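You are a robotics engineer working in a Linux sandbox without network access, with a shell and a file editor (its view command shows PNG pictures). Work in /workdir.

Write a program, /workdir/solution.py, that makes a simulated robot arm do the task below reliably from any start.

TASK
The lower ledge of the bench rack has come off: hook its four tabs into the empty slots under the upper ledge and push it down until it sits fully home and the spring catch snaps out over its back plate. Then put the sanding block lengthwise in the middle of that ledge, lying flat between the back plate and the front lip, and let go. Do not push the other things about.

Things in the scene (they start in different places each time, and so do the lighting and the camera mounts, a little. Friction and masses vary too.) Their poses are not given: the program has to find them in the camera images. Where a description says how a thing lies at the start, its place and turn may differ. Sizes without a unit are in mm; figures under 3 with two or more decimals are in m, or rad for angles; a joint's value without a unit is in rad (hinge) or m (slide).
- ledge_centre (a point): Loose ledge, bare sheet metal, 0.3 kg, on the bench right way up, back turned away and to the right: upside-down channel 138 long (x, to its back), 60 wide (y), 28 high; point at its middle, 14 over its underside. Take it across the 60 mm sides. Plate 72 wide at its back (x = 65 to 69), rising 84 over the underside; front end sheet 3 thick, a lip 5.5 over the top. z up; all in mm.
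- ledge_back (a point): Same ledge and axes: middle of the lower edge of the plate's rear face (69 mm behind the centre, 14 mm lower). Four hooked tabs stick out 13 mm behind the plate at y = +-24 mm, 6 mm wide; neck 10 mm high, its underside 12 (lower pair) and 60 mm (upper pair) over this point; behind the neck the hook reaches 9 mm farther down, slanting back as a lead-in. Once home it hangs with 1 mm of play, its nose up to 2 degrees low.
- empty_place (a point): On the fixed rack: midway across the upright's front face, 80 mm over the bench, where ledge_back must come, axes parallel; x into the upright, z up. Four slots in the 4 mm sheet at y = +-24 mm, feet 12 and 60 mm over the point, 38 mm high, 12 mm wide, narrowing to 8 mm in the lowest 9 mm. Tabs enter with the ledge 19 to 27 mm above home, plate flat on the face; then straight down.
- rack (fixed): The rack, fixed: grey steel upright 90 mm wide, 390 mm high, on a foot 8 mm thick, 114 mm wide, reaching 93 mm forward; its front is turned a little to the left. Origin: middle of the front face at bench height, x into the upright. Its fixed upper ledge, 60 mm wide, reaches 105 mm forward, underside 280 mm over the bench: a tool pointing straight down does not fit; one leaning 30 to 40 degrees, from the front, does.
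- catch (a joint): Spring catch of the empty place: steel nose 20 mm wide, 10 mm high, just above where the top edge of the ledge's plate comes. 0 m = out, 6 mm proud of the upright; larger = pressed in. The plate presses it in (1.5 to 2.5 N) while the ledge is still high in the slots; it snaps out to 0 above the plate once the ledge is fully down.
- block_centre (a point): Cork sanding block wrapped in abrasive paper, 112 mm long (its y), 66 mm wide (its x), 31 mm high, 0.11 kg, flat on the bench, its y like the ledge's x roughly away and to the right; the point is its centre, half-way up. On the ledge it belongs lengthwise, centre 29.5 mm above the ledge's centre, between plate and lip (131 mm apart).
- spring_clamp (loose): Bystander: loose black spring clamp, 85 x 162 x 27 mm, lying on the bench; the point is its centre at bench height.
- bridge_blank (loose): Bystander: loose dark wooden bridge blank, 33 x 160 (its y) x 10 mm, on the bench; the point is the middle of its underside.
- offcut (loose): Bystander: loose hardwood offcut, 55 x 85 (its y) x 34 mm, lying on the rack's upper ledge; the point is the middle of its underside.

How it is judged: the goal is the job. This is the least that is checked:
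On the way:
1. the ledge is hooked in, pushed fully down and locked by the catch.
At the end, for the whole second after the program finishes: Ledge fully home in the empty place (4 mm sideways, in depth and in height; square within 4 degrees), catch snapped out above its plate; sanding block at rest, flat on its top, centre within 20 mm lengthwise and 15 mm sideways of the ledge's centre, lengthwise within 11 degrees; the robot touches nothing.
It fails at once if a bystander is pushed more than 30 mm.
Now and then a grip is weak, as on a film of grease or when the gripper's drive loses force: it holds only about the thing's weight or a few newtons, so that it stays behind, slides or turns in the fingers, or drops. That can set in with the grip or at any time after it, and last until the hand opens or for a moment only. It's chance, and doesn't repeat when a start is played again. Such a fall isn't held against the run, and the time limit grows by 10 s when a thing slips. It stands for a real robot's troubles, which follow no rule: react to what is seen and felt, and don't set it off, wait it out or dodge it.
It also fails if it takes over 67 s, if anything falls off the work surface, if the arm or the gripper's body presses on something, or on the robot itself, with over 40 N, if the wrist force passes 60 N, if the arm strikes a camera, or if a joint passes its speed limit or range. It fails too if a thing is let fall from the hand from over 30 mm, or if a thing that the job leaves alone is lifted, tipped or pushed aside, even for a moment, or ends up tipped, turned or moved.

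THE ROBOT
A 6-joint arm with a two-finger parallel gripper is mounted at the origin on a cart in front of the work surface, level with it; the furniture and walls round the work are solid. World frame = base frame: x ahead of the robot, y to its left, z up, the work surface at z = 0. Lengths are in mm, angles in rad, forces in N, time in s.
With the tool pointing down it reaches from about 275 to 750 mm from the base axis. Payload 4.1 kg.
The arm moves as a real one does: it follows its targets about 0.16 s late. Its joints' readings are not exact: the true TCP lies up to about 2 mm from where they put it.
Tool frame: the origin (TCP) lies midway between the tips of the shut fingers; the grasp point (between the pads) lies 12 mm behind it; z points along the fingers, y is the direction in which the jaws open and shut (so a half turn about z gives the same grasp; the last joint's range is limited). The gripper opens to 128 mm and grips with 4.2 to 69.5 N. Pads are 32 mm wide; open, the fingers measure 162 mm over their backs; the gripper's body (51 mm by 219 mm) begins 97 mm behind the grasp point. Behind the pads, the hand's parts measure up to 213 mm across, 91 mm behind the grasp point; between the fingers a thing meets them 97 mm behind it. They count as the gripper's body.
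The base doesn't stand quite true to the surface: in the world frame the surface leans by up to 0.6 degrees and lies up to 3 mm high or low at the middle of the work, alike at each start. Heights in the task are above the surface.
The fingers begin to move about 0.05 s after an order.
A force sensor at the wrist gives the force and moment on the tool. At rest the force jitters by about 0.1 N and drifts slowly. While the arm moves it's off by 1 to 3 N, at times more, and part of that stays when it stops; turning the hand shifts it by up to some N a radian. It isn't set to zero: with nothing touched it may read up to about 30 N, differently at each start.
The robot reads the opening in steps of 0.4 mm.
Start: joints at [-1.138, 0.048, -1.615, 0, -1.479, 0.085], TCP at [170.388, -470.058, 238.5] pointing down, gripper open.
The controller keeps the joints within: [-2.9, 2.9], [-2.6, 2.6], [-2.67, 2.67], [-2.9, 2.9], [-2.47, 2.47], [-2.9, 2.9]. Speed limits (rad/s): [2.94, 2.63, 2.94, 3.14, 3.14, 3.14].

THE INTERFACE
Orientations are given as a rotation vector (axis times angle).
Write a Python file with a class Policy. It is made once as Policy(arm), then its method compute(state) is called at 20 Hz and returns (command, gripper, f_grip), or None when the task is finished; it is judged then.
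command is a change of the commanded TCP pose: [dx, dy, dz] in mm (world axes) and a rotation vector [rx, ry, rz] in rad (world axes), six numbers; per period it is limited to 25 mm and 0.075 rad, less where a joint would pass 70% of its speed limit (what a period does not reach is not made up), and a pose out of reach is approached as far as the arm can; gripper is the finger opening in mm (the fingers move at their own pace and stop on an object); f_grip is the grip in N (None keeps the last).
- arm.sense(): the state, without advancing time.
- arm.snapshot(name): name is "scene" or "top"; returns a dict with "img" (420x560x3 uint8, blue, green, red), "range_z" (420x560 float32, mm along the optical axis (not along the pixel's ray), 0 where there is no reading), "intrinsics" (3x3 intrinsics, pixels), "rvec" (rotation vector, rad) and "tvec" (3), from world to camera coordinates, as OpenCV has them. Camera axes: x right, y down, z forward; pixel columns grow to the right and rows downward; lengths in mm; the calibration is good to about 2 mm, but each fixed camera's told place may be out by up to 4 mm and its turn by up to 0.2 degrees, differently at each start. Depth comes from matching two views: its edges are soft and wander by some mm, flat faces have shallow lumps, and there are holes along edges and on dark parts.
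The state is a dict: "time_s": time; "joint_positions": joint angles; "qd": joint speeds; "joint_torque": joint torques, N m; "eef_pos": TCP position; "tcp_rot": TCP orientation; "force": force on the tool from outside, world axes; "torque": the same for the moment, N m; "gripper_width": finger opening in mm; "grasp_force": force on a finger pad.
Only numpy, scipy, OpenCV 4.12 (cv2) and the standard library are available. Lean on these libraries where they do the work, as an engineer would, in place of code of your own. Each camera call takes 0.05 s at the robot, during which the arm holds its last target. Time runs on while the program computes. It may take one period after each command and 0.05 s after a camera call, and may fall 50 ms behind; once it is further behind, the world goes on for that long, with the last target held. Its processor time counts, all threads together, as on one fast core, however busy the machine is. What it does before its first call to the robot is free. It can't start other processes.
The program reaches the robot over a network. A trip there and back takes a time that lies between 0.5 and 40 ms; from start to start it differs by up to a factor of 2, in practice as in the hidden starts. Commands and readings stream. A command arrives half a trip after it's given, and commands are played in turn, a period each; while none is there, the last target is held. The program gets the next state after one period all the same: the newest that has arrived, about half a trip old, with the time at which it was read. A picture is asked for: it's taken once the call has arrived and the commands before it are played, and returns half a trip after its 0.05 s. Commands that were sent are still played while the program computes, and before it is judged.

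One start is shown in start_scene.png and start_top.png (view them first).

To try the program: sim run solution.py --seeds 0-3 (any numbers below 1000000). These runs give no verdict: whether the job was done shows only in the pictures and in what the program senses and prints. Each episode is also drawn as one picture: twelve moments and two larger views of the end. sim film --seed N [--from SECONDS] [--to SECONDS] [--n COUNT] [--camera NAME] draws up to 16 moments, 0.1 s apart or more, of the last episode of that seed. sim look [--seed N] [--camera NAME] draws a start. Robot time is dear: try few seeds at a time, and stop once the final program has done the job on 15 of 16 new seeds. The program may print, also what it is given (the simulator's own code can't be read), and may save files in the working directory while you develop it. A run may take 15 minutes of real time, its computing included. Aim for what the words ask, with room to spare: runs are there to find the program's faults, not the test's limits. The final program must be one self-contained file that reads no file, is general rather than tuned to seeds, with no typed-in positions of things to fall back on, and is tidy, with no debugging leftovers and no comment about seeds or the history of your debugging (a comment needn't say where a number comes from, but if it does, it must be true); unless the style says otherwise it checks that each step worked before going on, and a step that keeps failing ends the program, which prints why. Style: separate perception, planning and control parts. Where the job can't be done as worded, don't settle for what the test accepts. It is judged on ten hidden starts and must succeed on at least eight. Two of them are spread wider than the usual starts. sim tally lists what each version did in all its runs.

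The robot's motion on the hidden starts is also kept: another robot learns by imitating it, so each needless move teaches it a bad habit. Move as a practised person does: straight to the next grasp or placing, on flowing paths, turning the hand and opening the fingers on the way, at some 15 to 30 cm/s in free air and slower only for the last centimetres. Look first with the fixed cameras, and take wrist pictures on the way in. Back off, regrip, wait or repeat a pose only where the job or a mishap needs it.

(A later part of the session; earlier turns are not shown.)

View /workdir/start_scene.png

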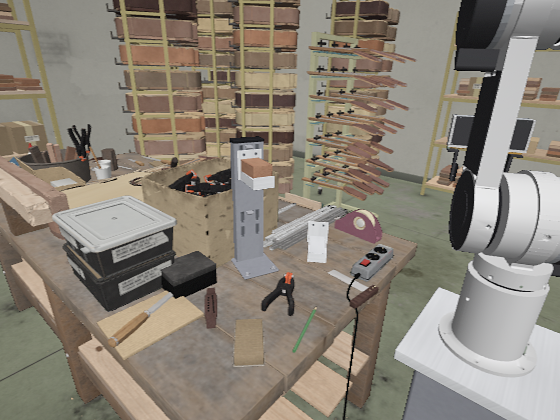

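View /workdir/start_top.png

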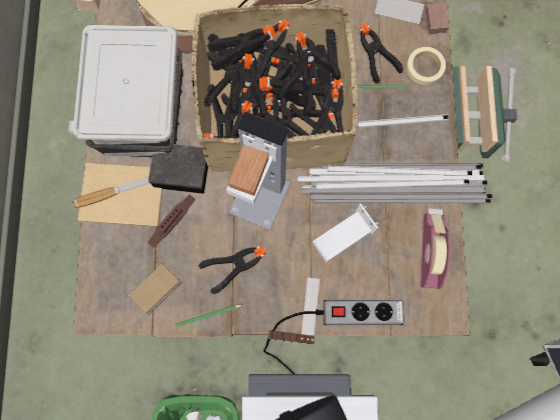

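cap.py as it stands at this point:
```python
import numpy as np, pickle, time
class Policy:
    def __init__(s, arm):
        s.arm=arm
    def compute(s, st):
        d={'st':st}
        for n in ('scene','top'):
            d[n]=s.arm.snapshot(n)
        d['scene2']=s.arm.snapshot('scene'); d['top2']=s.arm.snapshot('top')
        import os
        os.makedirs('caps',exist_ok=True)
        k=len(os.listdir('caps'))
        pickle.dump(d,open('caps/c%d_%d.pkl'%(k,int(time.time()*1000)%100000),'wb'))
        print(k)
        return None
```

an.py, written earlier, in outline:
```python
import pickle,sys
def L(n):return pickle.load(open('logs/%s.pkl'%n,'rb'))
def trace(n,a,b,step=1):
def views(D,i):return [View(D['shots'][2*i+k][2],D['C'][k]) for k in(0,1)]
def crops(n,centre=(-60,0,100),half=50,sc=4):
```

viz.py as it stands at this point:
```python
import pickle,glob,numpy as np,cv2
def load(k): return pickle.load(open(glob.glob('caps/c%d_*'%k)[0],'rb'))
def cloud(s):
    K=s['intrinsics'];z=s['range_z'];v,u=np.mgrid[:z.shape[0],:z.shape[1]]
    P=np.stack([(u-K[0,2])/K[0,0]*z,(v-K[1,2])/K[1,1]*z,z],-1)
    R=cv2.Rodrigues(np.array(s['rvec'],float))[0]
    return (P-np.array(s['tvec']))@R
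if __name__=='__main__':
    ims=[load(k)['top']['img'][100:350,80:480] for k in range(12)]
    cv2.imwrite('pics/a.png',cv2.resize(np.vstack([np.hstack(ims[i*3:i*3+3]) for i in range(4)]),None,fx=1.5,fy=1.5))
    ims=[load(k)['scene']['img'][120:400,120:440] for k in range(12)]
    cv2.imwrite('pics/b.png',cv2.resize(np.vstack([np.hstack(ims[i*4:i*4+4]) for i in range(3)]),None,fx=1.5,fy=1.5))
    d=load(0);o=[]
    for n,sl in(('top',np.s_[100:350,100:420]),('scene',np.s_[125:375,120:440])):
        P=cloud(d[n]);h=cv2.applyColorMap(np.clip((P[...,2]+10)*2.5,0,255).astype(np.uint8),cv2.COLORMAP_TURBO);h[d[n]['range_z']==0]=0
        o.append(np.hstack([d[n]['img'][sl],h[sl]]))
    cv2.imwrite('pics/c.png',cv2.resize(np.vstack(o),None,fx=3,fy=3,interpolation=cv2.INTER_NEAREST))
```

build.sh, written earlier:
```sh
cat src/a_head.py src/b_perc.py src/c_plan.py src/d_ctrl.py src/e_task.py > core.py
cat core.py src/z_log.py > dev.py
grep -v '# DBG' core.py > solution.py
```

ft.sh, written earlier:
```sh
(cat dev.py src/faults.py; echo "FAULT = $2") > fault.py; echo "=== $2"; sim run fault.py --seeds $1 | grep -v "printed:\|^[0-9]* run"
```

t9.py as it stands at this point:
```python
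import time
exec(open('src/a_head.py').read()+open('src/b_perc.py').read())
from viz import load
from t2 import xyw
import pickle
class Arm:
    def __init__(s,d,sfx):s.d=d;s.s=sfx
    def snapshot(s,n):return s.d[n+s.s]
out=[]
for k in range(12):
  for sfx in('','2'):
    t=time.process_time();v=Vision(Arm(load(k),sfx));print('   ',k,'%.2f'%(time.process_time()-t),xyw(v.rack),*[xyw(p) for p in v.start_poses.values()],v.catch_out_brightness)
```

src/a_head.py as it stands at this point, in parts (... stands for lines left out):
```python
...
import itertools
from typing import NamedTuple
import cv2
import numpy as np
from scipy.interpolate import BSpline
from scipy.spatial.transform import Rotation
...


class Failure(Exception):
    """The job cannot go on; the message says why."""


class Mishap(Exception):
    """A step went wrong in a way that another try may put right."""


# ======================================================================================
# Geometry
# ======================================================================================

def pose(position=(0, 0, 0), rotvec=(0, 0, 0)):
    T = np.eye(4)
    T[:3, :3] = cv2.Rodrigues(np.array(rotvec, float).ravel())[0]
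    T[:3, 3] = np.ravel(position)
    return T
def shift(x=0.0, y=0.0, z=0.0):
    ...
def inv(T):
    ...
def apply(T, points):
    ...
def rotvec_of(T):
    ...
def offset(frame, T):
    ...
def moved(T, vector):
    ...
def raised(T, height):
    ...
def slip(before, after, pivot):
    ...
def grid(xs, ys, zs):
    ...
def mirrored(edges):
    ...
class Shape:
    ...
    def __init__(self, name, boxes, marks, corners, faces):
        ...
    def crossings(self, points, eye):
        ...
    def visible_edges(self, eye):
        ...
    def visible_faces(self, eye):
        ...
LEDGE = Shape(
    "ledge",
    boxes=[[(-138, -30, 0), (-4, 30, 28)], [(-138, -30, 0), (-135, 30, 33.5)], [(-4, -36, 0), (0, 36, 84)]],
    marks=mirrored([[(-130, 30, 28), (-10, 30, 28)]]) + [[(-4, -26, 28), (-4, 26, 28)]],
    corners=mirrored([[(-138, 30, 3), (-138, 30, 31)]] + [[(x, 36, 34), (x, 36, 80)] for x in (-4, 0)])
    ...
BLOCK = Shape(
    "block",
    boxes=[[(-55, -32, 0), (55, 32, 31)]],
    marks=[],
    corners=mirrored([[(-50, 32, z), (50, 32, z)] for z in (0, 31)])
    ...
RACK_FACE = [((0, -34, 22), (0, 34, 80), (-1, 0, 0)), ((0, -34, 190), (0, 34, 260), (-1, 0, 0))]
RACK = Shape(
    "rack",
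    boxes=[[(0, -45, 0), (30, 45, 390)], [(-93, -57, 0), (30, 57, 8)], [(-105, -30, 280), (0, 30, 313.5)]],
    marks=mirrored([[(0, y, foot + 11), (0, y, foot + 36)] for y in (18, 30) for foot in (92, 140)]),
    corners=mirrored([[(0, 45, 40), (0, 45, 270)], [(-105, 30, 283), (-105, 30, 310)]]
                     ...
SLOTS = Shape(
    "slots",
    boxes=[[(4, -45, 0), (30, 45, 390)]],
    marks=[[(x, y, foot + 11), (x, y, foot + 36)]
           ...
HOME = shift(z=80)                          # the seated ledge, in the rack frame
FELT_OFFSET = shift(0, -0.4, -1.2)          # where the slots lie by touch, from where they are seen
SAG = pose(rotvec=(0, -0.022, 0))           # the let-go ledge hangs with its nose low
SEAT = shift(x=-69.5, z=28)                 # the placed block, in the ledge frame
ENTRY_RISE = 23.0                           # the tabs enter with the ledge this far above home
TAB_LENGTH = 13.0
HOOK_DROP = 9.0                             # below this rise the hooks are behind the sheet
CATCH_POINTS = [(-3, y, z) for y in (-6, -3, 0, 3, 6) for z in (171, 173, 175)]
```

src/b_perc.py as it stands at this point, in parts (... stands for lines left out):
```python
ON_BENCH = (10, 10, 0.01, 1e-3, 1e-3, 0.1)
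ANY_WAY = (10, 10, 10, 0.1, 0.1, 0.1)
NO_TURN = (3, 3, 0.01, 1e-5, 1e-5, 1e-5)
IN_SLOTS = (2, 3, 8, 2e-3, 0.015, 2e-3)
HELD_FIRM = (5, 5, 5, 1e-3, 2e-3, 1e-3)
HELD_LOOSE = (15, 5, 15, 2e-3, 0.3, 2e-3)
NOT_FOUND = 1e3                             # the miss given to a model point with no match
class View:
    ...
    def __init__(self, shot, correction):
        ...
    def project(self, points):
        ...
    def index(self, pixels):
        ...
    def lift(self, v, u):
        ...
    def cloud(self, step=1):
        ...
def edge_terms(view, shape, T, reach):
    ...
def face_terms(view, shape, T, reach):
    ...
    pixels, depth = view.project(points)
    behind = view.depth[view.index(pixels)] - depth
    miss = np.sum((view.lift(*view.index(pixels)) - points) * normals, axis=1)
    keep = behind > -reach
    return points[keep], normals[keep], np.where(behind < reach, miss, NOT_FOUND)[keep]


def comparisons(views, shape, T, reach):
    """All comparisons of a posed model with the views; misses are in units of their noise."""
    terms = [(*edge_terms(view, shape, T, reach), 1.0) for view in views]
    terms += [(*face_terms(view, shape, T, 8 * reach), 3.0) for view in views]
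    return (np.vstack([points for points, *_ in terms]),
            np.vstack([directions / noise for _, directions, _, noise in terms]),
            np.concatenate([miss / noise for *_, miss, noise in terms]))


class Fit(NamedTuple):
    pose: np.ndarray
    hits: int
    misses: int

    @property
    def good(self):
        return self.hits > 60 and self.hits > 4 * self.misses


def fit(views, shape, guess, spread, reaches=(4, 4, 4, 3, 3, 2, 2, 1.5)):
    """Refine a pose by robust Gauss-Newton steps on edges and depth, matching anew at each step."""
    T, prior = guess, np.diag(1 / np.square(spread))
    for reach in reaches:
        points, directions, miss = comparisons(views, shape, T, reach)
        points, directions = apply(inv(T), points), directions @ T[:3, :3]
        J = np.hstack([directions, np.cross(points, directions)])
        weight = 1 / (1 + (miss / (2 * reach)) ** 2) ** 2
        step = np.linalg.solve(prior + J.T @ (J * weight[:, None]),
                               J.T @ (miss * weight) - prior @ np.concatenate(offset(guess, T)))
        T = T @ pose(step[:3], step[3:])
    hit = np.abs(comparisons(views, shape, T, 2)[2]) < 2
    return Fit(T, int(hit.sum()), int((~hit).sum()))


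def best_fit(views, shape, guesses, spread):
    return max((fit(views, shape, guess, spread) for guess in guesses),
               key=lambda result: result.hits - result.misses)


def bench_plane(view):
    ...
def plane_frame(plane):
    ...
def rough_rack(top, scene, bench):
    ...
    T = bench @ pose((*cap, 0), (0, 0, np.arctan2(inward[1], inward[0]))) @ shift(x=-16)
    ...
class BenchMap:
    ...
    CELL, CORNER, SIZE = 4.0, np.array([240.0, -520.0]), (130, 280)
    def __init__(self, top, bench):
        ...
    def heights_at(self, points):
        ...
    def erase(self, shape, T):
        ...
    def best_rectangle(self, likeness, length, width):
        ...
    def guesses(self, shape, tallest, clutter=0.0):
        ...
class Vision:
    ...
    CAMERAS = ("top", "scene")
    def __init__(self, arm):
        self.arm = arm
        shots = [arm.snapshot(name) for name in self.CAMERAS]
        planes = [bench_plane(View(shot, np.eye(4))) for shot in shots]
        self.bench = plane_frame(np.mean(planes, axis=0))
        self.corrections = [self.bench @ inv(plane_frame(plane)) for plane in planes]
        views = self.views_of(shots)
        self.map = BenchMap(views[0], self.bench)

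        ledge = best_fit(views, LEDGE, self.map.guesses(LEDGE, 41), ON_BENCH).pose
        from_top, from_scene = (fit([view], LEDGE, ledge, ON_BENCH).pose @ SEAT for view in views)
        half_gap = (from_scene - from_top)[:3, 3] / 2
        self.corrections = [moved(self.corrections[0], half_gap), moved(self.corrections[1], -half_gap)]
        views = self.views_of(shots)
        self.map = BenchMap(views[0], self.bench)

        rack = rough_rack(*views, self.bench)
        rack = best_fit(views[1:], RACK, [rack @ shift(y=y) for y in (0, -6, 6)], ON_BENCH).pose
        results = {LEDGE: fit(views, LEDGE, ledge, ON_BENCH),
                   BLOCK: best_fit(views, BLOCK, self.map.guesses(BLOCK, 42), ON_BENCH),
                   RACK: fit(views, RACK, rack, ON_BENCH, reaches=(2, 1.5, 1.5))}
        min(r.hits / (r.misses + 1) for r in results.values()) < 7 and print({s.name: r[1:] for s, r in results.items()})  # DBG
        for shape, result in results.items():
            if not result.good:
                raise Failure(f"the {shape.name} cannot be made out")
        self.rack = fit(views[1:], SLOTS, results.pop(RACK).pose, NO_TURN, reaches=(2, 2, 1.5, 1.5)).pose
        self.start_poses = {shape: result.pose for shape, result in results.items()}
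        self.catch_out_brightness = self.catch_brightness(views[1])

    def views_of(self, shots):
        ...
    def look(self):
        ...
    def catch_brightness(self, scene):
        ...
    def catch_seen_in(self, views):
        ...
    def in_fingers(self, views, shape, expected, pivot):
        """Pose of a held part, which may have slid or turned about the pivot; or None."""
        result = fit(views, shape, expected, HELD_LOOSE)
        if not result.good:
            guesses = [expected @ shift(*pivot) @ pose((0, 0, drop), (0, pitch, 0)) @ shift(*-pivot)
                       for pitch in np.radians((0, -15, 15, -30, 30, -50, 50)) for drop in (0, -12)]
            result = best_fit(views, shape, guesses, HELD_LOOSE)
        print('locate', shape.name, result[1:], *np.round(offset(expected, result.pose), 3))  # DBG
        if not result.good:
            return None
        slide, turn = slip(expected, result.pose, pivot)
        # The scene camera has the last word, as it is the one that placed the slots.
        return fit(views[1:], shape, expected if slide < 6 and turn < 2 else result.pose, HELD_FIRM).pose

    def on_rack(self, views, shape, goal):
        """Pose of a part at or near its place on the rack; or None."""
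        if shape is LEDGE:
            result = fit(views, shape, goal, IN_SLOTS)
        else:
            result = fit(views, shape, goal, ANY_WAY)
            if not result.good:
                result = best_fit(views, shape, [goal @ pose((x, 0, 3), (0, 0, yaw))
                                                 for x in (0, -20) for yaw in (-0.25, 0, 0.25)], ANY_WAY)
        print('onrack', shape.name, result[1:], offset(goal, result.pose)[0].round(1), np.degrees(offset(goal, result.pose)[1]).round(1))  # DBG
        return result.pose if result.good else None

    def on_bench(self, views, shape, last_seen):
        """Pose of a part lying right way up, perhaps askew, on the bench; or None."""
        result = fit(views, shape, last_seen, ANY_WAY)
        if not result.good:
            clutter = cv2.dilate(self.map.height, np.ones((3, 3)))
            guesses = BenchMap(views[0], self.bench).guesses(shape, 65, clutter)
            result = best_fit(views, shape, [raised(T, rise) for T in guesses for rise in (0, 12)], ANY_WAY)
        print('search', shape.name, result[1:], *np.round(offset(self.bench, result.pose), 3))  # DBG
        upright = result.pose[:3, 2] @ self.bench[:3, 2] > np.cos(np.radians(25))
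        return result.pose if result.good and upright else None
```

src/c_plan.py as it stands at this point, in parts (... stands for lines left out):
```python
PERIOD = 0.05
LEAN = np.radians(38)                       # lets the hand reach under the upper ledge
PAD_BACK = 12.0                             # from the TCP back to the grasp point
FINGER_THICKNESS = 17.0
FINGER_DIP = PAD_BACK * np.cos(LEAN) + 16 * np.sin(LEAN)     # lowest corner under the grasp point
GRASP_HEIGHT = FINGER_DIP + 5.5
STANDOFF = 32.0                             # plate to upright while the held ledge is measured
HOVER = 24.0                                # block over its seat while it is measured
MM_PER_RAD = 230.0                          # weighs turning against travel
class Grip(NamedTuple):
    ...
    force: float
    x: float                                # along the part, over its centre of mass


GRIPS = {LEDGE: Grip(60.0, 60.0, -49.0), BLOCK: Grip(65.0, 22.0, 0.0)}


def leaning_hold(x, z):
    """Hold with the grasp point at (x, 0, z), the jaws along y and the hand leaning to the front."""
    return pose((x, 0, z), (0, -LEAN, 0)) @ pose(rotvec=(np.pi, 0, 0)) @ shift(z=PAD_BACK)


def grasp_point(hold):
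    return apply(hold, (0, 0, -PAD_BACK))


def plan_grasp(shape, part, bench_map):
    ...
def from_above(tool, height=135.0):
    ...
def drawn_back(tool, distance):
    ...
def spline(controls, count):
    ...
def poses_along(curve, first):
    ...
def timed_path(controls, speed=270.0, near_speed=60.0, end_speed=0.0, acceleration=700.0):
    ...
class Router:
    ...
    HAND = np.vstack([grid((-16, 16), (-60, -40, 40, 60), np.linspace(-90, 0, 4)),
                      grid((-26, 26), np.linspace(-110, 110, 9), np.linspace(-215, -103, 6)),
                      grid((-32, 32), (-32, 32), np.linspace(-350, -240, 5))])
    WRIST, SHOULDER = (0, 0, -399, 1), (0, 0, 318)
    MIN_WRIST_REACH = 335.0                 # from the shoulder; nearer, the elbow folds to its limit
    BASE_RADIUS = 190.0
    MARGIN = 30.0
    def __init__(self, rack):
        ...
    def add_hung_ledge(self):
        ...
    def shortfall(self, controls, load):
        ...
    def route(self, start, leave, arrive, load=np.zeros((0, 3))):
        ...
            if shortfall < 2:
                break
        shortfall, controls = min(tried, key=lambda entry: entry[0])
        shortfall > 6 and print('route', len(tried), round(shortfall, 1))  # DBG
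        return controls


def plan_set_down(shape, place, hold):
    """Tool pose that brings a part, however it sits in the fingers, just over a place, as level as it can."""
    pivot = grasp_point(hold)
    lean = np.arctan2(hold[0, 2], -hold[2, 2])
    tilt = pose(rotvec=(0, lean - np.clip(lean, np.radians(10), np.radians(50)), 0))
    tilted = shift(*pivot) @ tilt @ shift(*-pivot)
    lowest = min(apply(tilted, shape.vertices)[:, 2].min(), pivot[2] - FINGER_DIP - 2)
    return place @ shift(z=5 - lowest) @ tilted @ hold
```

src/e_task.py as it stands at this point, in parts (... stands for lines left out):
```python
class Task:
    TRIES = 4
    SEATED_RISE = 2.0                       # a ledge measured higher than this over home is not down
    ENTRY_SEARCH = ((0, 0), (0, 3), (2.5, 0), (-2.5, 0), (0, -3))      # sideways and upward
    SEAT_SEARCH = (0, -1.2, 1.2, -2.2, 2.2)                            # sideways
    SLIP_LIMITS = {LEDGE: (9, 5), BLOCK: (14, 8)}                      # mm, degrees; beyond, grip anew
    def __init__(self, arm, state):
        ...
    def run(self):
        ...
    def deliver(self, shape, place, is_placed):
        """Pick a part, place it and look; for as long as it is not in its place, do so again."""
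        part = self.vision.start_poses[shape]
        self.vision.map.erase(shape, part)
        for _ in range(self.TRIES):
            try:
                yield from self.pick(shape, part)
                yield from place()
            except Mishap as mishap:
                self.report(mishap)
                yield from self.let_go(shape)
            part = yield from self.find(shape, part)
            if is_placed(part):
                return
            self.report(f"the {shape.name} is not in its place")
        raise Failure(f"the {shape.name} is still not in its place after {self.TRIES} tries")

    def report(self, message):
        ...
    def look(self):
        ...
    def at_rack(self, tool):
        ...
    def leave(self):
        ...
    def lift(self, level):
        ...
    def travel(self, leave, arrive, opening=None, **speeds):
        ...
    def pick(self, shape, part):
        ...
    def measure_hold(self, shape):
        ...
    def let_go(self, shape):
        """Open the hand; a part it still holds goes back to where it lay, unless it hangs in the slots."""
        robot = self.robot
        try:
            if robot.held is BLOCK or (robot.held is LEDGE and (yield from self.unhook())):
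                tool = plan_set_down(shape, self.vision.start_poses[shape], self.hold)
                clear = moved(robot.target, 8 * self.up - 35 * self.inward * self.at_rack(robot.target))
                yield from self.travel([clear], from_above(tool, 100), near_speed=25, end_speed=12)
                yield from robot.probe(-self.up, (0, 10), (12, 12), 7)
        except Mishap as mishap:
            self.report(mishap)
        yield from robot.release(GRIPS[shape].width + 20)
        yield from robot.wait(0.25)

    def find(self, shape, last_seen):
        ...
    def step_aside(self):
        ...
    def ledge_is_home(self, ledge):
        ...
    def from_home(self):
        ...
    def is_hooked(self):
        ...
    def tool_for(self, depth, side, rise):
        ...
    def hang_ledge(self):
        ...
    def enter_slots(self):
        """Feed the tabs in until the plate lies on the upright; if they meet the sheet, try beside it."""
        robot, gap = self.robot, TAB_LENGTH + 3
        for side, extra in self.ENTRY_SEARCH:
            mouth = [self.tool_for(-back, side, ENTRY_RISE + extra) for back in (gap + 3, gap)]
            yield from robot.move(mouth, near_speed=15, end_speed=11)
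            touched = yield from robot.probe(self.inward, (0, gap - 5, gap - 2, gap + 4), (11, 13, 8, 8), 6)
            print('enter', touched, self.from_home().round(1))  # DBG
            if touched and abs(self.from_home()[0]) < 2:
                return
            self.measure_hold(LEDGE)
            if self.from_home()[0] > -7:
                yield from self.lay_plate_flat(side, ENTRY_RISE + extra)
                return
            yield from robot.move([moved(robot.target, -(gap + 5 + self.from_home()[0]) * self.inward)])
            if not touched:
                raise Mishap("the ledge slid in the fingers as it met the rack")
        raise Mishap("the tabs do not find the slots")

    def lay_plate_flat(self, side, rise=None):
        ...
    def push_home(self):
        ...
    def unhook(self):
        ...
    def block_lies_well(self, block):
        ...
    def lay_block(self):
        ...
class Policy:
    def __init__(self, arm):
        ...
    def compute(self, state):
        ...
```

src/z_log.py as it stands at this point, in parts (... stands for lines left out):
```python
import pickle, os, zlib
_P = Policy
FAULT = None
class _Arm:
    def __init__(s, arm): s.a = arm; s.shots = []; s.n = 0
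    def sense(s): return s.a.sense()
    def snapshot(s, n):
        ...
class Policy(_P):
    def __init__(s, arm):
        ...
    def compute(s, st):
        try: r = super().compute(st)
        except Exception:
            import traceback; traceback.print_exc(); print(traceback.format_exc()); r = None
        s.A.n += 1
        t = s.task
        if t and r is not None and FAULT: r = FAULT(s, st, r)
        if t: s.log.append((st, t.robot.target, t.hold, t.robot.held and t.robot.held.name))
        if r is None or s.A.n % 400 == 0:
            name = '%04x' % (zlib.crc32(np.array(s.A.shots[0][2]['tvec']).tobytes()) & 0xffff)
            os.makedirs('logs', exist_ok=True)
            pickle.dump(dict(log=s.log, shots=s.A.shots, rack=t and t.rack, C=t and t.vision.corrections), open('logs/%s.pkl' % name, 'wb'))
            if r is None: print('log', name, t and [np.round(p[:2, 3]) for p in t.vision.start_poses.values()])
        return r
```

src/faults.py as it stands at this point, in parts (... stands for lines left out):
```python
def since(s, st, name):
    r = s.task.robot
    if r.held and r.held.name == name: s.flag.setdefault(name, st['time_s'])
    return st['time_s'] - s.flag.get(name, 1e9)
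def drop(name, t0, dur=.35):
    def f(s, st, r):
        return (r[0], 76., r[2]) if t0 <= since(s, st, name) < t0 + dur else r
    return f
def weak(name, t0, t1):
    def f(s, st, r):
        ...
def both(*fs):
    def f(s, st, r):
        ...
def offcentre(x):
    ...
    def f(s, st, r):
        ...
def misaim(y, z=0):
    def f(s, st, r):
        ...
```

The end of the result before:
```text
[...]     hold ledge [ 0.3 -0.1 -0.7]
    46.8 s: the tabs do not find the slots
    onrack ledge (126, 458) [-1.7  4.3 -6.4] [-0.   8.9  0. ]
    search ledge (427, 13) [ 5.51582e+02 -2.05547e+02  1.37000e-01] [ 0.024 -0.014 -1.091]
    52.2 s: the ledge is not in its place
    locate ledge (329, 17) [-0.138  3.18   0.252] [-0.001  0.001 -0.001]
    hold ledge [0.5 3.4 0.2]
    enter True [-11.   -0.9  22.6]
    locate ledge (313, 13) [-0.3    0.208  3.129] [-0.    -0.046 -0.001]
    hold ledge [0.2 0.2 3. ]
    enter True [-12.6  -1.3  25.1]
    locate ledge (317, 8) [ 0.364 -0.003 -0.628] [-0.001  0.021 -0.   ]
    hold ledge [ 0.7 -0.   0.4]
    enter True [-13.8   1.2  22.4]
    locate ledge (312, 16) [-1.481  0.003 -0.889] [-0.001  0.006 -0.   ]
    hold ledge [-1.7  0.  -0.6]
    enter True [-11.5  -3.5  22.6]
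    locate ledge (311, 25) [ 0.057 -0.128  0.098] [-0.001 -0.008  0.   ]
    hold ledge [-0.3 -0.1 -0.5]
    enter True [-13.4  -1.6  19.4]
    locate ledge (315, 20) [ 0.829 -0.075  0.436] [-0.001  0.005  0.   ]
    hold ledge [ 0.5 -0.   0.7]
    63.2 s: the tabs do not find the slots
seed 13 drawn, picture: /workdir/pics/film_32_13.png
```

```bash
cd /workdir; ls -lt logs | head -5; sim film --seed 12 --from 3.5 --to 8 --n 12; sim film --seed 13 --from 6 --to 12 --n 4 --camera top; rm -rf caps_new; sim run cap.py --seeds 13; ls -t caps | head -1
```

View /workdir/pics/film_31_12.png

```text
total 284600
-rw-r--r-- 1 agent agent 67108864 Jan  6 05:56 2135.pkl
-rw-r--r-- 1 agent agent 20025475 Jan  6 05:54 bad5.pkl
-rw-r--r-- 1 agent agent 20027698 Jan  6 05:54 43fa.pkl
-rw-r--r-- 1 agent agent 16714521 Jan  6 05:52 fe52.pkl
picture: /workdir/pics/part_0_12.png
picture: /workdir/pics/part_1_13.png
seed 13: ran (1.57 s)
  peaks (forces smoothed over 0.04 s; joint_speed as a share of its limit): {'wrist_N': 0.03, 'joint_speed': 0.0}
  printed:
    12
1 run
c12_4352.pkl
```

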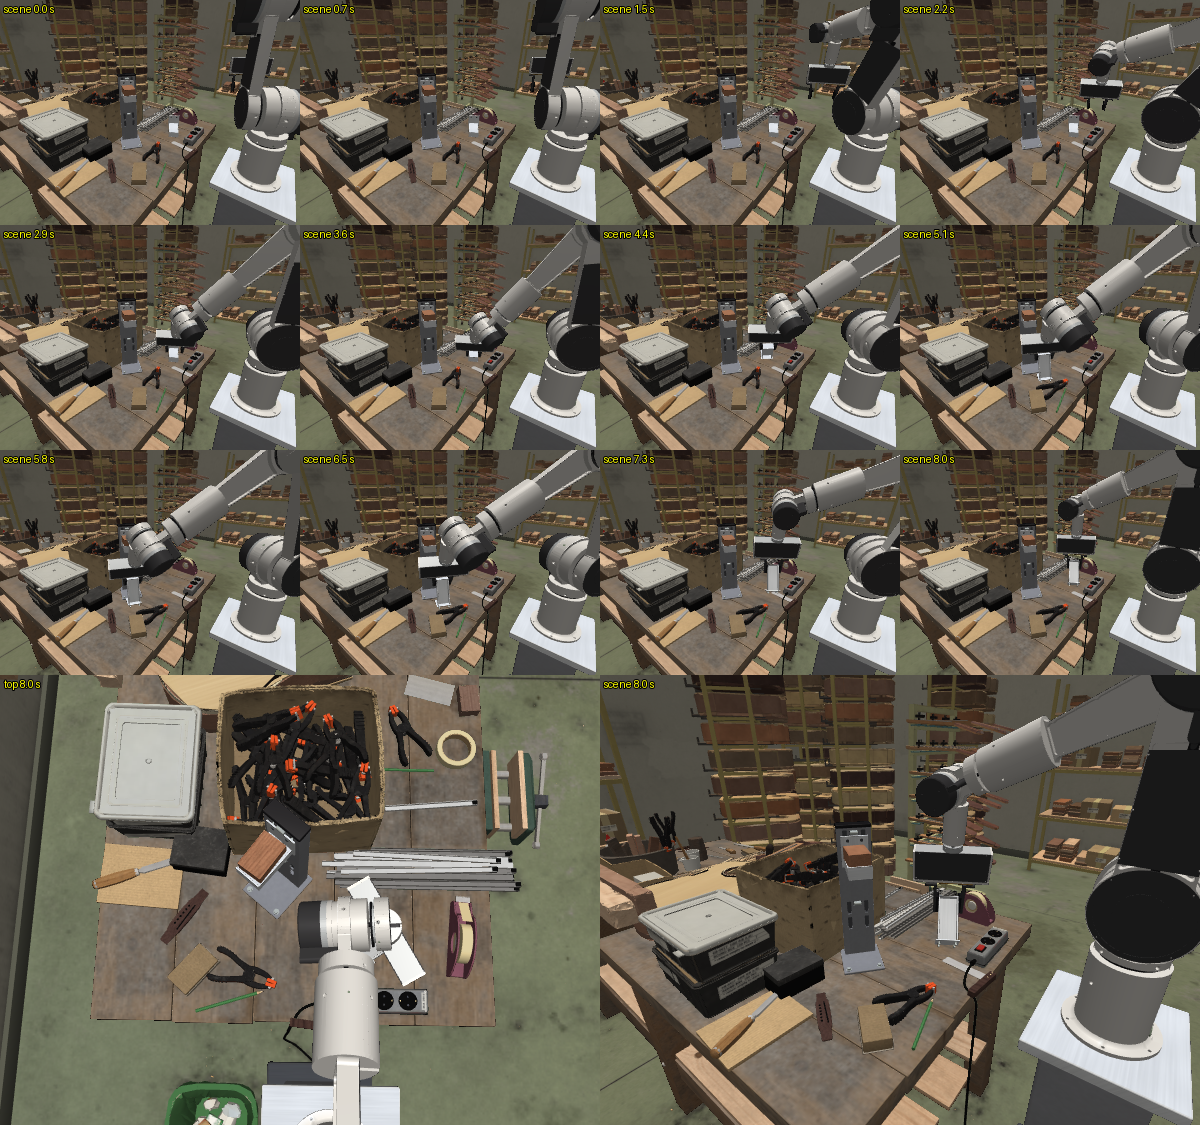

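```bash
cd /workdir; cat > t15.py <<'E'
from an import *
from viz import load
class Arm:
    def __init__(s,d):s.d=d
    def snapshot(s,n):return s.d[n]
ims=[]
for k in(12,3):
    V=Vision(Arm(load(k)));v=V.look()[1];rack=V.rack
    print(offset(rack,fit(V.look(),RACK,rack,ON_BENCH).pose),fit(V.look(),RACK,rack,ON_BENCH)[1:],fit([v],SLOTS,rack,NO_TURN)[1:],np.degrees(np.arctan2(rack[1,0],rack[0,0])))
    z,y=np.mgrid[200:60:-.2,50:-50:-.2];P=apply(rack,np.c_[0*y.ravel(),y.ravel(),z.ravel()])
    im=cv2.remap(v.image,v.project(P)[0].reshape(*y.shape,2).astype(np.float32),None,cv2.INTER_CUBIC).clip(0,255).astype(np.uint8)
    for zz in(92,130,140,178):cv2.line(im,(0,(200-zz)*5),(500,(200-zz)*5),(0,0,255))
    for yy in(18,30,-18,-30,45,-45):cv2.line(im,((50-yy)*5,0),((50-yy)*5,700),(0,255,0))
    ims.append(im)
cv2.imwrite('pics/a.png',np.hstack(ims))
E
python3 t15.py
```

View /workdir/pics/a.png

View /workdir/pics/part_1_13.png

```text
(array([ 0.1,  0.4, -0. ]), array([0., 0., 0.])) (491, 41) (344, 19) -38.56498130064783
(array([0.9, 0.1, 0. ]), array([ 0., -0.,  0.])) (504, 39) (362, 2) -25.85526781776549
```

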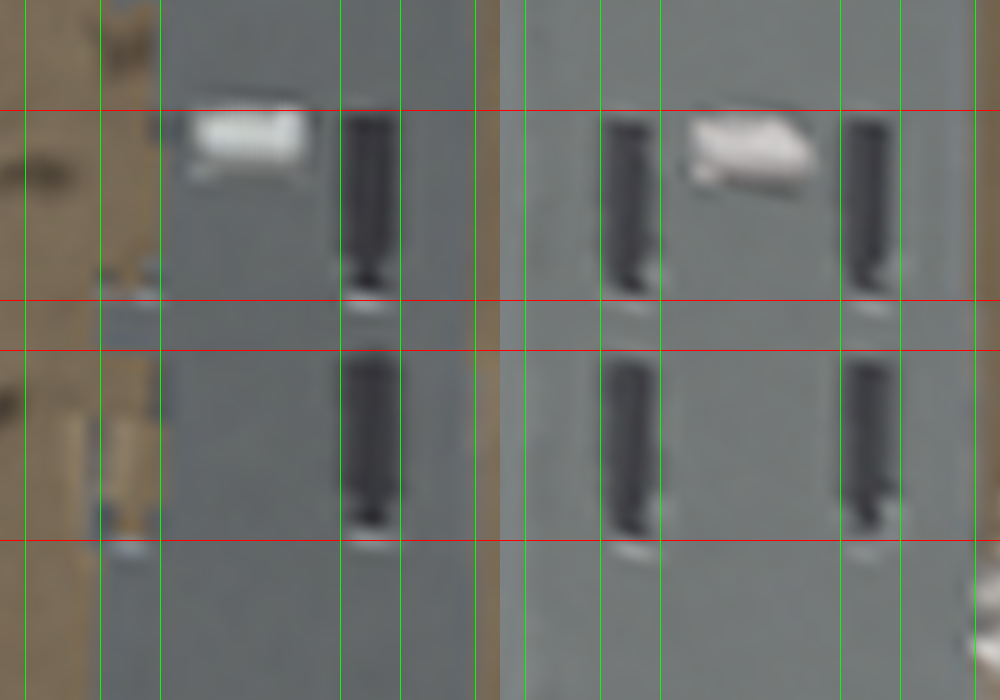

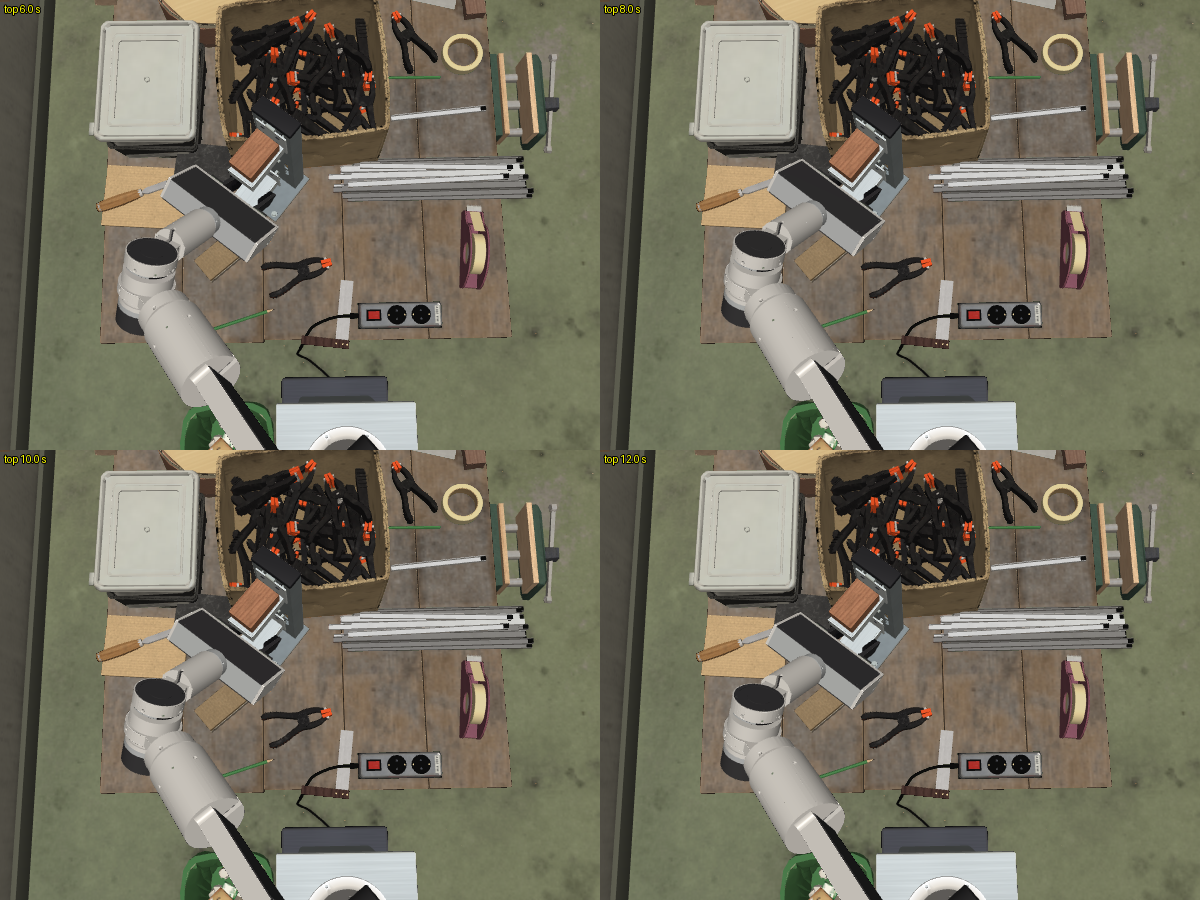

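```bash
cd /workdir; cat > t16.py <<'E'
from an import *
from viz import load
class Arm:
    def __init__(s,d):s.d=d
    def snapshot(s,n):return s.d[n]
for k in range(13):
    V=Vision(Arm(load(k)));vs=V.look();rack=V.rack;v=vs[1]
    P=v.cloud()[0];Q=apply(inv(rack),P);m=(abs(Q[:,2]-140)<50)&(abs(Q[:,0])<120)
    prof=[np.median(Q[m&(abs(Q[:,1]-y)<2.5),0]) for y in(0,10,36,42,50,60,80,100)]
    w=m&(Q[:,1]>55)&(Q[:,1]<90);c=np.polyfit(Q[w,1],Q[w,0],1)
    print(k,rack[:2,3],np.degrees(np.arctan2(rack[1,0],rack[0,0])).round(1),np.array(prof),'box x at y=36: %.1f'%np.polyval(c,36),np.median(P[w,0]).round())
    if k==12:
        o=[]
        for v in vs:
            c=v.project(apply(rack,[(0,20,150)]))[0][0].round();o.append(cv2.resize(cv2.getRectSubPix(v.image,(161,161),tuple(c)).astype(np.uint8),None,fx=5,fy=5,interpolation=cv2.INTER_CUBIC))
        cv2.imwrite('pics/a.png',np.hstack(o))
E
python3 t16.py 2>/dev/null
```

View /workdir/pics/a.png

```text
{'ledge': (632, 28), 'block': (449, 64), 'rack': (498, 17)}
0 [638.9 150.1] -39.0 [-0.4 -0.  -0.6  1.3 33.6 30.8 14.1 -2.5] box x at y=36: 49.8 699.0
1 [648.6 137.3] -31.9 [-0.9 -1.   0.3  0.7 23.7 23.1 11.  -0.6] box x at y=36: 37.8 699.0
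2 [657.9 160.3] -24.4 [ 0.7  1.1  0.9  0.6 20.3 18.1  8.3  2.6] box x at y=36: 28.5 698.0
3 [629.3 147.2] -25.9 [-1.1 -0.3 -0.6 11.1 55.8 50.8 40.3 30.7] box x at y=36: 63.1 699.0
4 [649.9 125.2] -29.3 [-1.1 -0.  -0.4  0.2 24.  18.9  7.5 -3.7] box x at y=36: 33.2 694.0
5 [660.9 138.7] -31.5 [ -0.2   0.4   1.5   1.9  15.7   9.8  -1.8 -11.7] box x at y=36: 22.9 700.0
6 [663.9 127. ] -37.4 [ -1.3  -1.2  -0.1   1.1   9.4   2.3 -13.8 -28.8] box x at y=36: 22.1 700.0
7 [658.2 152.4] -33.0 [ -0.5   0.1  -0.4   1.1  14.    9.7  -3.4 -14.6] box x at y=36: 24.9 698.0
8 [664.3 111.3] -35.5 [ -1.2  -1.4   1.4   0.4   5.7  -0.4 -13.1 -27.2] box x at y=36: 14.1 699.0
9 [655.9 143.6] -29.4 [-0.3 -1.4 -1.2 -0.  22.3 17.5  5.9 -4.4] box x at y=36: 31.1 699.0
{'ledge': (686, 34), 'block': (493, 35), 'rack': (487, 70)}
10 [640.8 128.6] -26.0 [-0.7  0.1  0.3  2.7 32.1 28.  19.3  9.7] box x at y=36: 38.5 692.0
11 [656.6 152.3] -25.8 [ 0.  -0.2  0.1  0.1 22.7 19.7  9.7  0. ] box x at y=36: 31.6 698.0
12 [684.9 141.5] -38.6 [  0.3   0.   -3.3  -8.2 -15.1 -23.5 -38.4 -45.9] box x at y=36: -5.5 702.0
```

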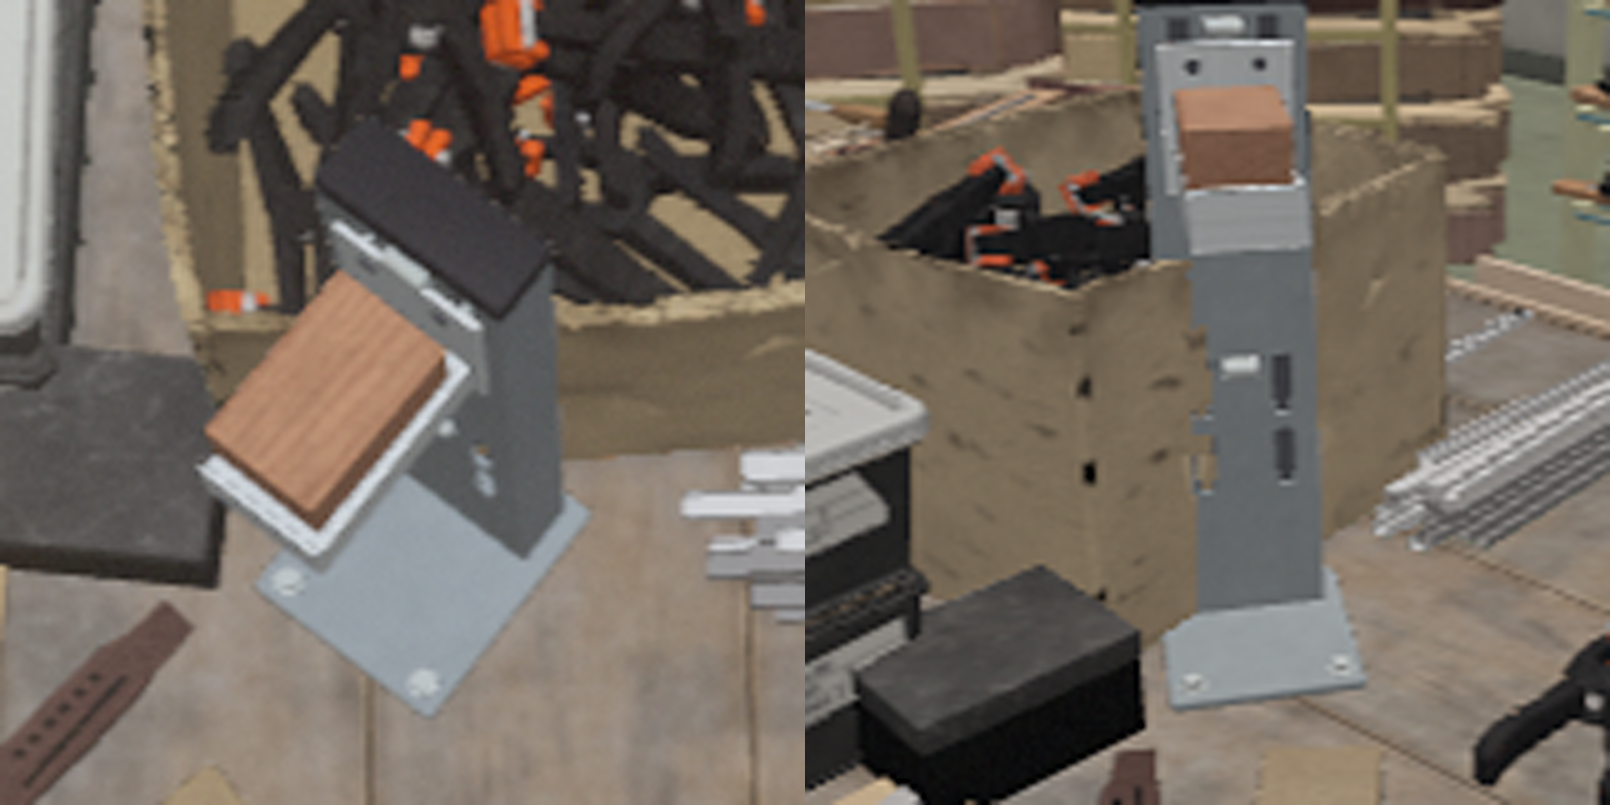

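```bash
cd /workdir; rm logs/2135.pkl; python3 - <<'E'
s=open('src/a_head.py').read()
s=s.replace('''may put right."""
''','''may put right."""


class Blocked(Mishap):
    """A mishap that is not chance: if it comes a second time, the job ends."""
''')
open('src/a_head.py','w').write(s)

s=open('src/b_perc.py').read()
a=s.index('def comparisons');b=s.index('def fit(')
s=s[:a]+'''def comparisons(views, shape, T, reach):
    """Edge and face terms of a posed model over all views; the misses are in units of their noise."""
    groups = []
    for terms, within, noise in ((edge_terms, reach, 1.0), (face_terms, 8 * reach, 3.0)):
        points, directions, miss = map(np.concatenate, zip(*(terms(view, shape, T, within) for view in views)))
        groups.append((points, directions / noise, miss / noise))
    return groups


class Fit(NamedTuple):
    pose: np.ndarray
    hits: np.ndarray                        # model points that match the pictures: on edges, on faces
    tests: np.ndarray                       # model points that are in view

    @property
    def score(self):
        return np.sum(2 * self.hits - self.tests)

    @property
    def good(self):
        return (self.hits > np.maximum((8, 30), self.tests * (0.4, 0.85))).all()


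'''+s[b:]
s=s.replace("points, directions, miss = comparisons(views, shape, T, reach)","points, directions, miss = map(np.concatenate, zip(*comparisons(views, shape, T, reach)))")
s=s.replace('''    hit = np.abs(comparisons(views, shape, T, 2)[2]) < 2
    return Fit(T, int(hit.sum()), int((~hit).sum()))''','''    matches = [np.abs(miss) < 2 for *_, miss in comparisons(views, shape, T, 2)]
    return Fit(T, np.array([match.sum() for match in matches]), np.array([len(match) for match in matches]))''')
s=s.replace('''    return max((fit(views, shape, guess, spread) for guess in guesses),
               key=lambda result: result.hits - result.misses)''','''    return max((fit(views, shape, guess, spread) for guess in guesses), key=lambda result: result.score)''')
s=s.replace("min(r.hits / (r.misses + 1) for r in results.values()) < 7 and print","min((r.hits / r.tests - (0.55, 0.92)).min() for r in results.values()) < 0 and print")
s=s.replace("(0, -15, 15, -30, 30, -50, 50)","(0, -15, 15, -30, 30, -50, 50, -75, 75, -100, 100)")
a=s.index("        result = fit(views, shape, last_seen")
s=s[:a]+'''        def plausible(result):
            local = inv(self.bench) @ result.pose
            return result.good and local[2, 2] > 0.9 and -6 < apply(local, shape.vertices)[:, 2].min() < 30

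        result = fit(views, shape, last_seen, ANY_WAY)
        if not plausible(result):
            clutter = cv2.dilate(self.map.height, np.ones((3, 3)))
            guesses = BenchMap(views[0], self.bench).guesses(shape, 65, clutter)
            result = best_fit(views, shape, [raised(T, rise) for T in guesses for rise in (0, 12)], ANY_WAY)
        print('search', shape.name, result[1:], *np.round(offset(self.bench, result.pose), 3))  # DBG
        return result.pose if plausible(result) else None

'''
s=s.replace("result[1:]","result.hits, result.tests")
open('src/b_perc.py','w').write(s)

s=open('src/c_plan.py').read()
a=s.index('def plan_set_down')
s=s[:a]+'''def plan_set_down(shape, place, hold):
    """Bring a part, however it sits in the fingers, just over a place and as level as the wrist allows.

    Returns the tool pose and how much farther the fingers may go down to press the part flat.
    """
    pivot = grasp_point(hold)
    lean = np.arctan2(hold[0, 2], -hold[2, 2])
    tilt = pose(rotvec=(0, lean - np.clip(lean, np.radians(10), np.radians(52)), 0))
    tilted = shift(*pivot) @ tilt @ shift(*-pivot)
    height = max(pivot[2] - apply(tilted, shape.vertices)[:, 2].min(), GRASP_HEIGHT) + 6
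    return place @ shift(z=height - pivot[2]) @ tilted @ hold, height - GRASP_HEIGHT + 1

'''
s=s.replace("\n\n\ndef leaning_hold","\nLIGHT_GRIP = 12.0                           # still holds either part, but lets it yield to the bench\n\n\ndef leaning_hold")
open('src/c_plan.py','w').write(s)

s=open('src/e_task.py').read()
s=s.replace("                tool = plan_set_down(","                tool, stroke = plan_set_down(")
s=s.replace('''                yield from self.travel([clear], from_above(tool, 100), near_speed=25, end_speed=12)
                yield from robot.probe(-self.up, (0, 10), (12, 12), 7)
''','''                robot.grip_force = LIGHT_GRIP
                yield from self.travel([clear], from_above(tool, 100), near_speed=25, end_speed=15)
                yield from robot.probe(-self.up, (0, stroke / 2, stroke), (15, 30, 10), 12)
''')
s=s.replace('raise Mishap("the tabs do not find the slots")','raise Blocked("the tabs do not go into the slots: something is in the way")')
s=s.replace('''        part = self.vision.start_poses[shape]
''','''        part, blocked = self.vision.start_poses[shape], 0
''').replace('''                yield from self.let_go(shape)
''','''                yield from self.let_go(shape)
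                blocked += isinstance(mishap, Blocked)
                if blocked == 2:
                    raise Failure(mishap) from None
''')
open('src/e_task.py','w').write(s)
s=open('src/z_log.py').read()
s=s.replace("shots=s.A.shots,","shots=s.A.shots[:30],").replace("if r is None or s.A.n % 400 == 0:","if r is None:")
open('src/z_log.py','w').write(s)
E
sh build.sh; cat > t17.py <<'E'
from an import *
from viz import load
import glob
class Arm:
    def __init__(s,d):s.d=d
    def snapshot(s,n):return s.d[n]
for k in range(13):
    V=Vision(Arm(load(k)));vs=V.look()
    print(k,*[(f.hits/f.tests*100).round() for f in(fit(vs,s,p,ON_BENCH) for s,p in[*V.start_poses.items(),(RACK,V.rack)])])
for n in 'cd8c 9c8d fe52 eeda bad5'.split():
    D=L(n);i=len(D['shots'])//2-1;g=D['rack']@HOME@FELT_OFFSET@SAG@SEAT
    print(n,fit(views(D,i),BLOCK,g,ANY_WAY)[1:],fit(views(D,i-1),BLOCK,g@shift(z=24),ANY_WAY)[1:],fit(views(D,i-2),LEDGE,g@inv(SEAT),IN_SLOTS)[1:],fit(views(D,i-2),BLOCK,g,ANY_WAY)[1:])
E
python3 t17.py
```

```text
0 [97. 95.] [69. 93.] [91. 99.]
1 [99. 97.] [76. 97.] [95. 99.]
2 [91. 95.] [85. 93.] [96. 99.]
3 [100.  96.] [77. 95.] [81. 99.]
4 [95. 95.] [83. 95.] [81. 99.]
5 [93. 98.] [88. 94.] [93. 99.]
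6 [99. 96.] [73. 94.] [86. 99.]
7 [97. 94.] [78. 92.] [82. 99.]
8 [94. 97.] [88. 97.] [85. 99.]
9 [90. 97.] [90. 98.] [85. 98.]
10 [92. 97.] [89. 94.] [75. 99.]
11 [94. 96.] [91. 98.] [91. 99.]
12 [91. 96.] [79. 97.] [81. 98.]
cd8c (array([ 85, 297]), array([100, 307])) (array([ 37, 163]), array([ 40, 173])) (array([ 59, 203]), array([ 66, 210])) (array([ 15, 160]), array([ 35, 190]))
9c8d (array([ 68, 318]), array([ 87, 332])) (array([ 44, 227]), array([ 48, 244])) (array([ 77, 259]), array([ 77, 273])) (array([ 14, 231]), array([ 37, 261]))
fe52 (array([ 83, 322]), array([ 93, 334])) (array([ 52, 255]), array([ 53, 277])) (array([ 71, 263]), array([ 72, 267])) (array([ 28, 216]), array([ 57, 257]))
eeda (array([ 72, 320]), array([ 89, 324])) (array([ 39, 220]), array([ 42, 242])) (array([ 79, 245]), array([ 79, 250])) (array([ 17, 216]), array([ 40, 236]))
bad5 (array([ 84, 308]), array([104, 323])) (array([ 42, 211]), array([ 50, 220])) (array([ 64, 217]), array([ 66, 222])) (array([ 32, 175]), array([ 47, 193]))
```

```bash
cd /workdir; python3 - <<'E'
s=open('src/b_perc.py').read()
s=s.replace("(0.4, 0.85)","(0.52, 0.82)").replace("(0.55, 0.92)","(0.65, 0.90)")
a=s.index("        if shape is LEDGE:\n            result = fit(views, shape, goal, IN_SLOTS)");b=s.index("    def on_bench")
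s=s[:a]+'''        def plausible(result):
            return result.good and offset(goal, result.pose)[0][2] > -6

        result = fit(views, shape, goal, IN_SLOTS if shape is LEDGE else ANY_WAY)
        if shape is BLOCK and not plausible(result):
            guesses = [goal @ pose((x, 0, 3), (0, 0, yaw)) for x in (0, -20) for yaw in (-0.25, 0, 0.25)]
            result = best_fit(views, shape, guesses, ANY_WAY)
        print('onrack', shape.name, result.hits, result.tests, offset(goal, result.pose)[0].round(1), np.degrees(offset(goal, result.pose)[1]).round(1))  # DBG
        return result.pose if plausible(result) else None

'''+s[b:]
open('src/b_perc.py','w').write(s)
s=open('src/faults.py').read()
s=s.replace("def drop(name, t0, dur=.35)","def drop(name, t0, dur=.5)")
open('src/faults.py','w').write(s)
E
sh build.sh; sh ft.sh 10 "both(misaim(1.7),drop('block',1.3))"; sh ft.sh 12 "both(offcentre(-62),weak('ledge',.8,1.1),drop('block',2.2))"; sh ft.sh 14 "both(drop('ledge',2.0),drop('block',.05,.8))"; sh ft.sh 15 "both(misaim(-4),weak('ledge',5,9))"
```

```text
=== both(misaim(1.7),drop('block',1.3))
seed 10: stopped at 25.88 s: the force at the wrist passed 60 N (25.88 s, 1.18 s of it while the program computed)
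  peaks (forces smoothed over 0.04 s; joint_speed as a share of its limit): {'wrist_N': 61.92, 'joint_speed': 0.39}
    locate ledge [ 65 243] [ 66 260] [0.931 3.007 0.223] [-0.     0.003 -0.   ]
    hold ledge [1.3 2.9 0.6]
    enter True [ 0.4  0.  22.8]
    down True [ 0.2 -0.2  5. ] [-22.6  -6.3  18.5]
    locate ledge [ 59 215] [ 60 228] [0.095 0.562 1.073] [-0.    -0.009  0.   ]
    hold ledge [-0.3  0.5  0.4]
    down True [-0.1 -1.1 -0.2] [-13.5  -4.6  15.2]
    onrack ledge [ 66 230] [ 66 241] [ 0.3  0.2 -0.6] [-0.1  0.6  0. ]
    locate block [13 48] [18 80] [ -2.915   9.842 -34.339] [ 0.     0.588 -0.   ]
    15.9 s: the block is not seen in the fingers
    16.2 s: the block slipped out of the fingers
    onrack block [ 40 202] [ 58 239] [-61.5   9.5   5.4] [4.5 7.  5.4]
    17.1 s: the block is not in its place
    18.9 s: the block slipped out of the fingers
    onrack block [ 29 227] [ 55 244] [ 11.    0.9 -31.1] [ 3.  -0.7  2.6]
    search block [ 16 181] [ 63 254] [573.778 252.202  12.629] [-0.541  0.293  0.03 ]
    onrack block [ 40 278] [ 80 294] [ 10.7   0.4 -31.1] [ 3.1 -0.5  2.1]
    search block [ 68 321] [ 87 345] [569.395 239.838   5.908] [-0.012 -0.067 -0.411]
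    22.4 s: the block is not in its place
seed 10 drawn, picture: /workdir/pics/film_34_10.png
=== both(offcentre(-62),weak('ledge',.8,1.1),drop('block',2.2))
seed 12: ran (25.41 s, 0.49 s of it while the program computed)
  peaks (forces smoothed over 0.04 s; joint_speed as a share of its limit): {'wrist_N': 24.8, 'joint_speed': 0.39}
    locate ledge [ 57 151] [ 62 164] [-12.064   3.24  -22.279] [-0.     0.327  0.001]
    hold ledge [-10.6   1.9 -22.4]
    5.6 s: the ledge slid 4 mm and turned 19 degrees in the fingers
    onrack ledge [46 57] [151 440] [  9.6  -7.  -16.8] [ 0.  -3.1 -0.1]
    search ledge [ 93 241] [ 94 265] [ 519.132 -182.701   -2.397] [ 0.018  0.006 -1.057]
    9.3 s: the ledge is not in its place
    locate ledge [ 66 251] [ 70 260] [-0.135  1.452  3.043] [-0.001 -0.021 -0.001]
    hold ledge [-0.4  1.2  1.1]
    enter True [-0.2  0.2 23. ]
    down True [-0.4  0.1 -1.4] [-18.4  -6.2  19.3]
    onrack ledge [ 78 232] [ 78 241] [-0.   0.9 -0.3] [-0.   0.5  0.1]
    locate block [ 35 207] [ 44 224] [1.886 2.086 3.124] [-0.    -0.007 -0.   ]
    hold block [0.5 2.1 3.3]
    lay True [0.3 0.3 3.2]
    onrack block [ 81 305] [ 87 319] [-2.9 -0.2  0.9] [-0.4  0.5  0.4]
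    catch 181.35556 182.08888
    log adb2 [array([ 518., -183.]), array([413., 311.])]
seed 12 drawn, picture: /workdir/pics/film_35_12.png
=== both(drop('ledge',2.0),drop('block',.05,.8))
seed 14: ran (30.57 s, 1.38 s of it while the program computed)
  peaks (forces smoothed over 0.04 s; joint_speed as a share of its limit): {'wrist_N': 23.42, 'joint_speed': 0.42}
    locate ledge [28 95] [ 52 146] [-18.057  -6.306  57.779] [ 1.000e-03 -1.576e+00 -1.000e-03]
    5.8 s: the ledge is not seen in the fingers
    6.5 s: the ledge slipped out of the fingers
    onrack ledge [42  1] [ 89 250] [-1.4  0.1  1.1] [0.  0.7 0.1]
    search ledge [ 33 171] [ 88 277] [576.914 235.834   8.688] [ 0.035 -0.041  1.252]
    onrack ledge [56 67] [154 411] [  5.3  -8.3 -14.3] [-0.   1.   0.1]
    search ledge [176 452] [181 478] [589.21  168.476   8.615] [-0.016 -0.072 -0.51 ]
    9.8 s: the ledge is not in its place
    locate ledge [ 65 231] [ 68 243] [-0.563  4.992 -0.727] [-0.001  0.017  0.001]
    hold ledge [0.6 4.5 0.2]
    enter True [-0.1  0.  22.7]
    down True [-0.2  0.  -0.7] [-17.2  -1.8  15.3]
    onrack ledge [ 65 227] [ 67 235] [-0.7  0.9 -0.4] [-0.1 -0.  -0. ]
    grasp [-1.1 -1.1  0.2  0.2 -0.3 -0.3  1.   1.   1.   1.   1.   1.   1.   1.
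      1.   1. ]
    21.9 s: the block slipped out of the fingers
    onrack block [ 18 131] [ 43 147] [  9.8   2.7 -28.5] [ 2.8 -5.   2.4]
    search block [ 62 217] [ 62 217] [415.276 342.001   0.571] [ 0.046  0.008 -1.155]
    22.7 s: the block is not in its place
    locate block [ 39 168] [ 40 186] [6.01  6.143 2.729] [ 0.    -0.061  0.001]
    hold block [5.9 6.4 2.6]
    lay True [-0.1  0.2  3.5]
    onrack block [ 85 305] [106 326] [-2.7 -2.3  0.1] [ 2.1  0.7 -0.4]
    catch 199.04445 193.7111
    log 077c [array([ 488., -225.]), array([414., 342.])]
seed 14 drawn, picture: /workdir/pics/film_36_14.png
=== both(misaim(-4),weak('ledge',5,9))
seed 15: ran (18.87 s, 0.88 s of it while the program computed)
  peaks (forces smoothed over 0.04 s; joint_speed as a share of its limit): {'wrist_N': 16.04, 'joint_speed': 0.36}
    locate ledge [ 69 270] [ 72 281] [0.916 0.725 2.338] [-0.001 -0.01  -0.001]
    hold ledge [1.1 0.5 1.3]
    enter True [-12.3   0.3  23. ]
    locate ledge [ 64 251] [ 68 263] [0.289 0.059 0.104] [-0.001 -0.012 -0.001]
    hold ledge [ 0.7 -0.3 -1.1]
    enter True [-11.8  -0.3  25.5]
    locate ledge [ 65 247] [ 71 258] [0.236 0.022 1.405] [-0.001 -0.022 -0.   ]
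    hold ledge [ 0.9 -0.4 -0.5]
    enter True [ 0.4  2.5 23.1]
    down False [-0.4  2.3 -4.1] [-5.4  0.9  1.6]
    locate ledge [ 57 236] [ 58 248] [ 0.269  0.691 12.982] [-0.001 -0.24   0.001]
    hold ledge [ 0.5  0.4 12.7]
    13.9 s: the ledge slid 2 mm and turned 14 degrees in the fingers
    onrack ledge [25 85] [ 77 241] [  4.1  -0.9 -17.9] [-0.  -5.1 -0.1]
    search ledge [ 47 257] [129 323] [656.657 341.18  -28.142] [0.016 0.034 0.181]
    onrack ledge [58 94] [144 334] [  4.1  -3.  -19.1] [ 0.1 -5.   0. ]
    search ledge [ 42 191] [174 472] [545.88   98.958  21.478] [ 0.302 -0.589 -1.861]
    Stopped: the ledge is not lying right way up anywhere in view
    log 8e34 [array([438., 275.]), array([543., -94.])]
seed 15 drawn, picture: /workdir/pics/film_37_15.png
```

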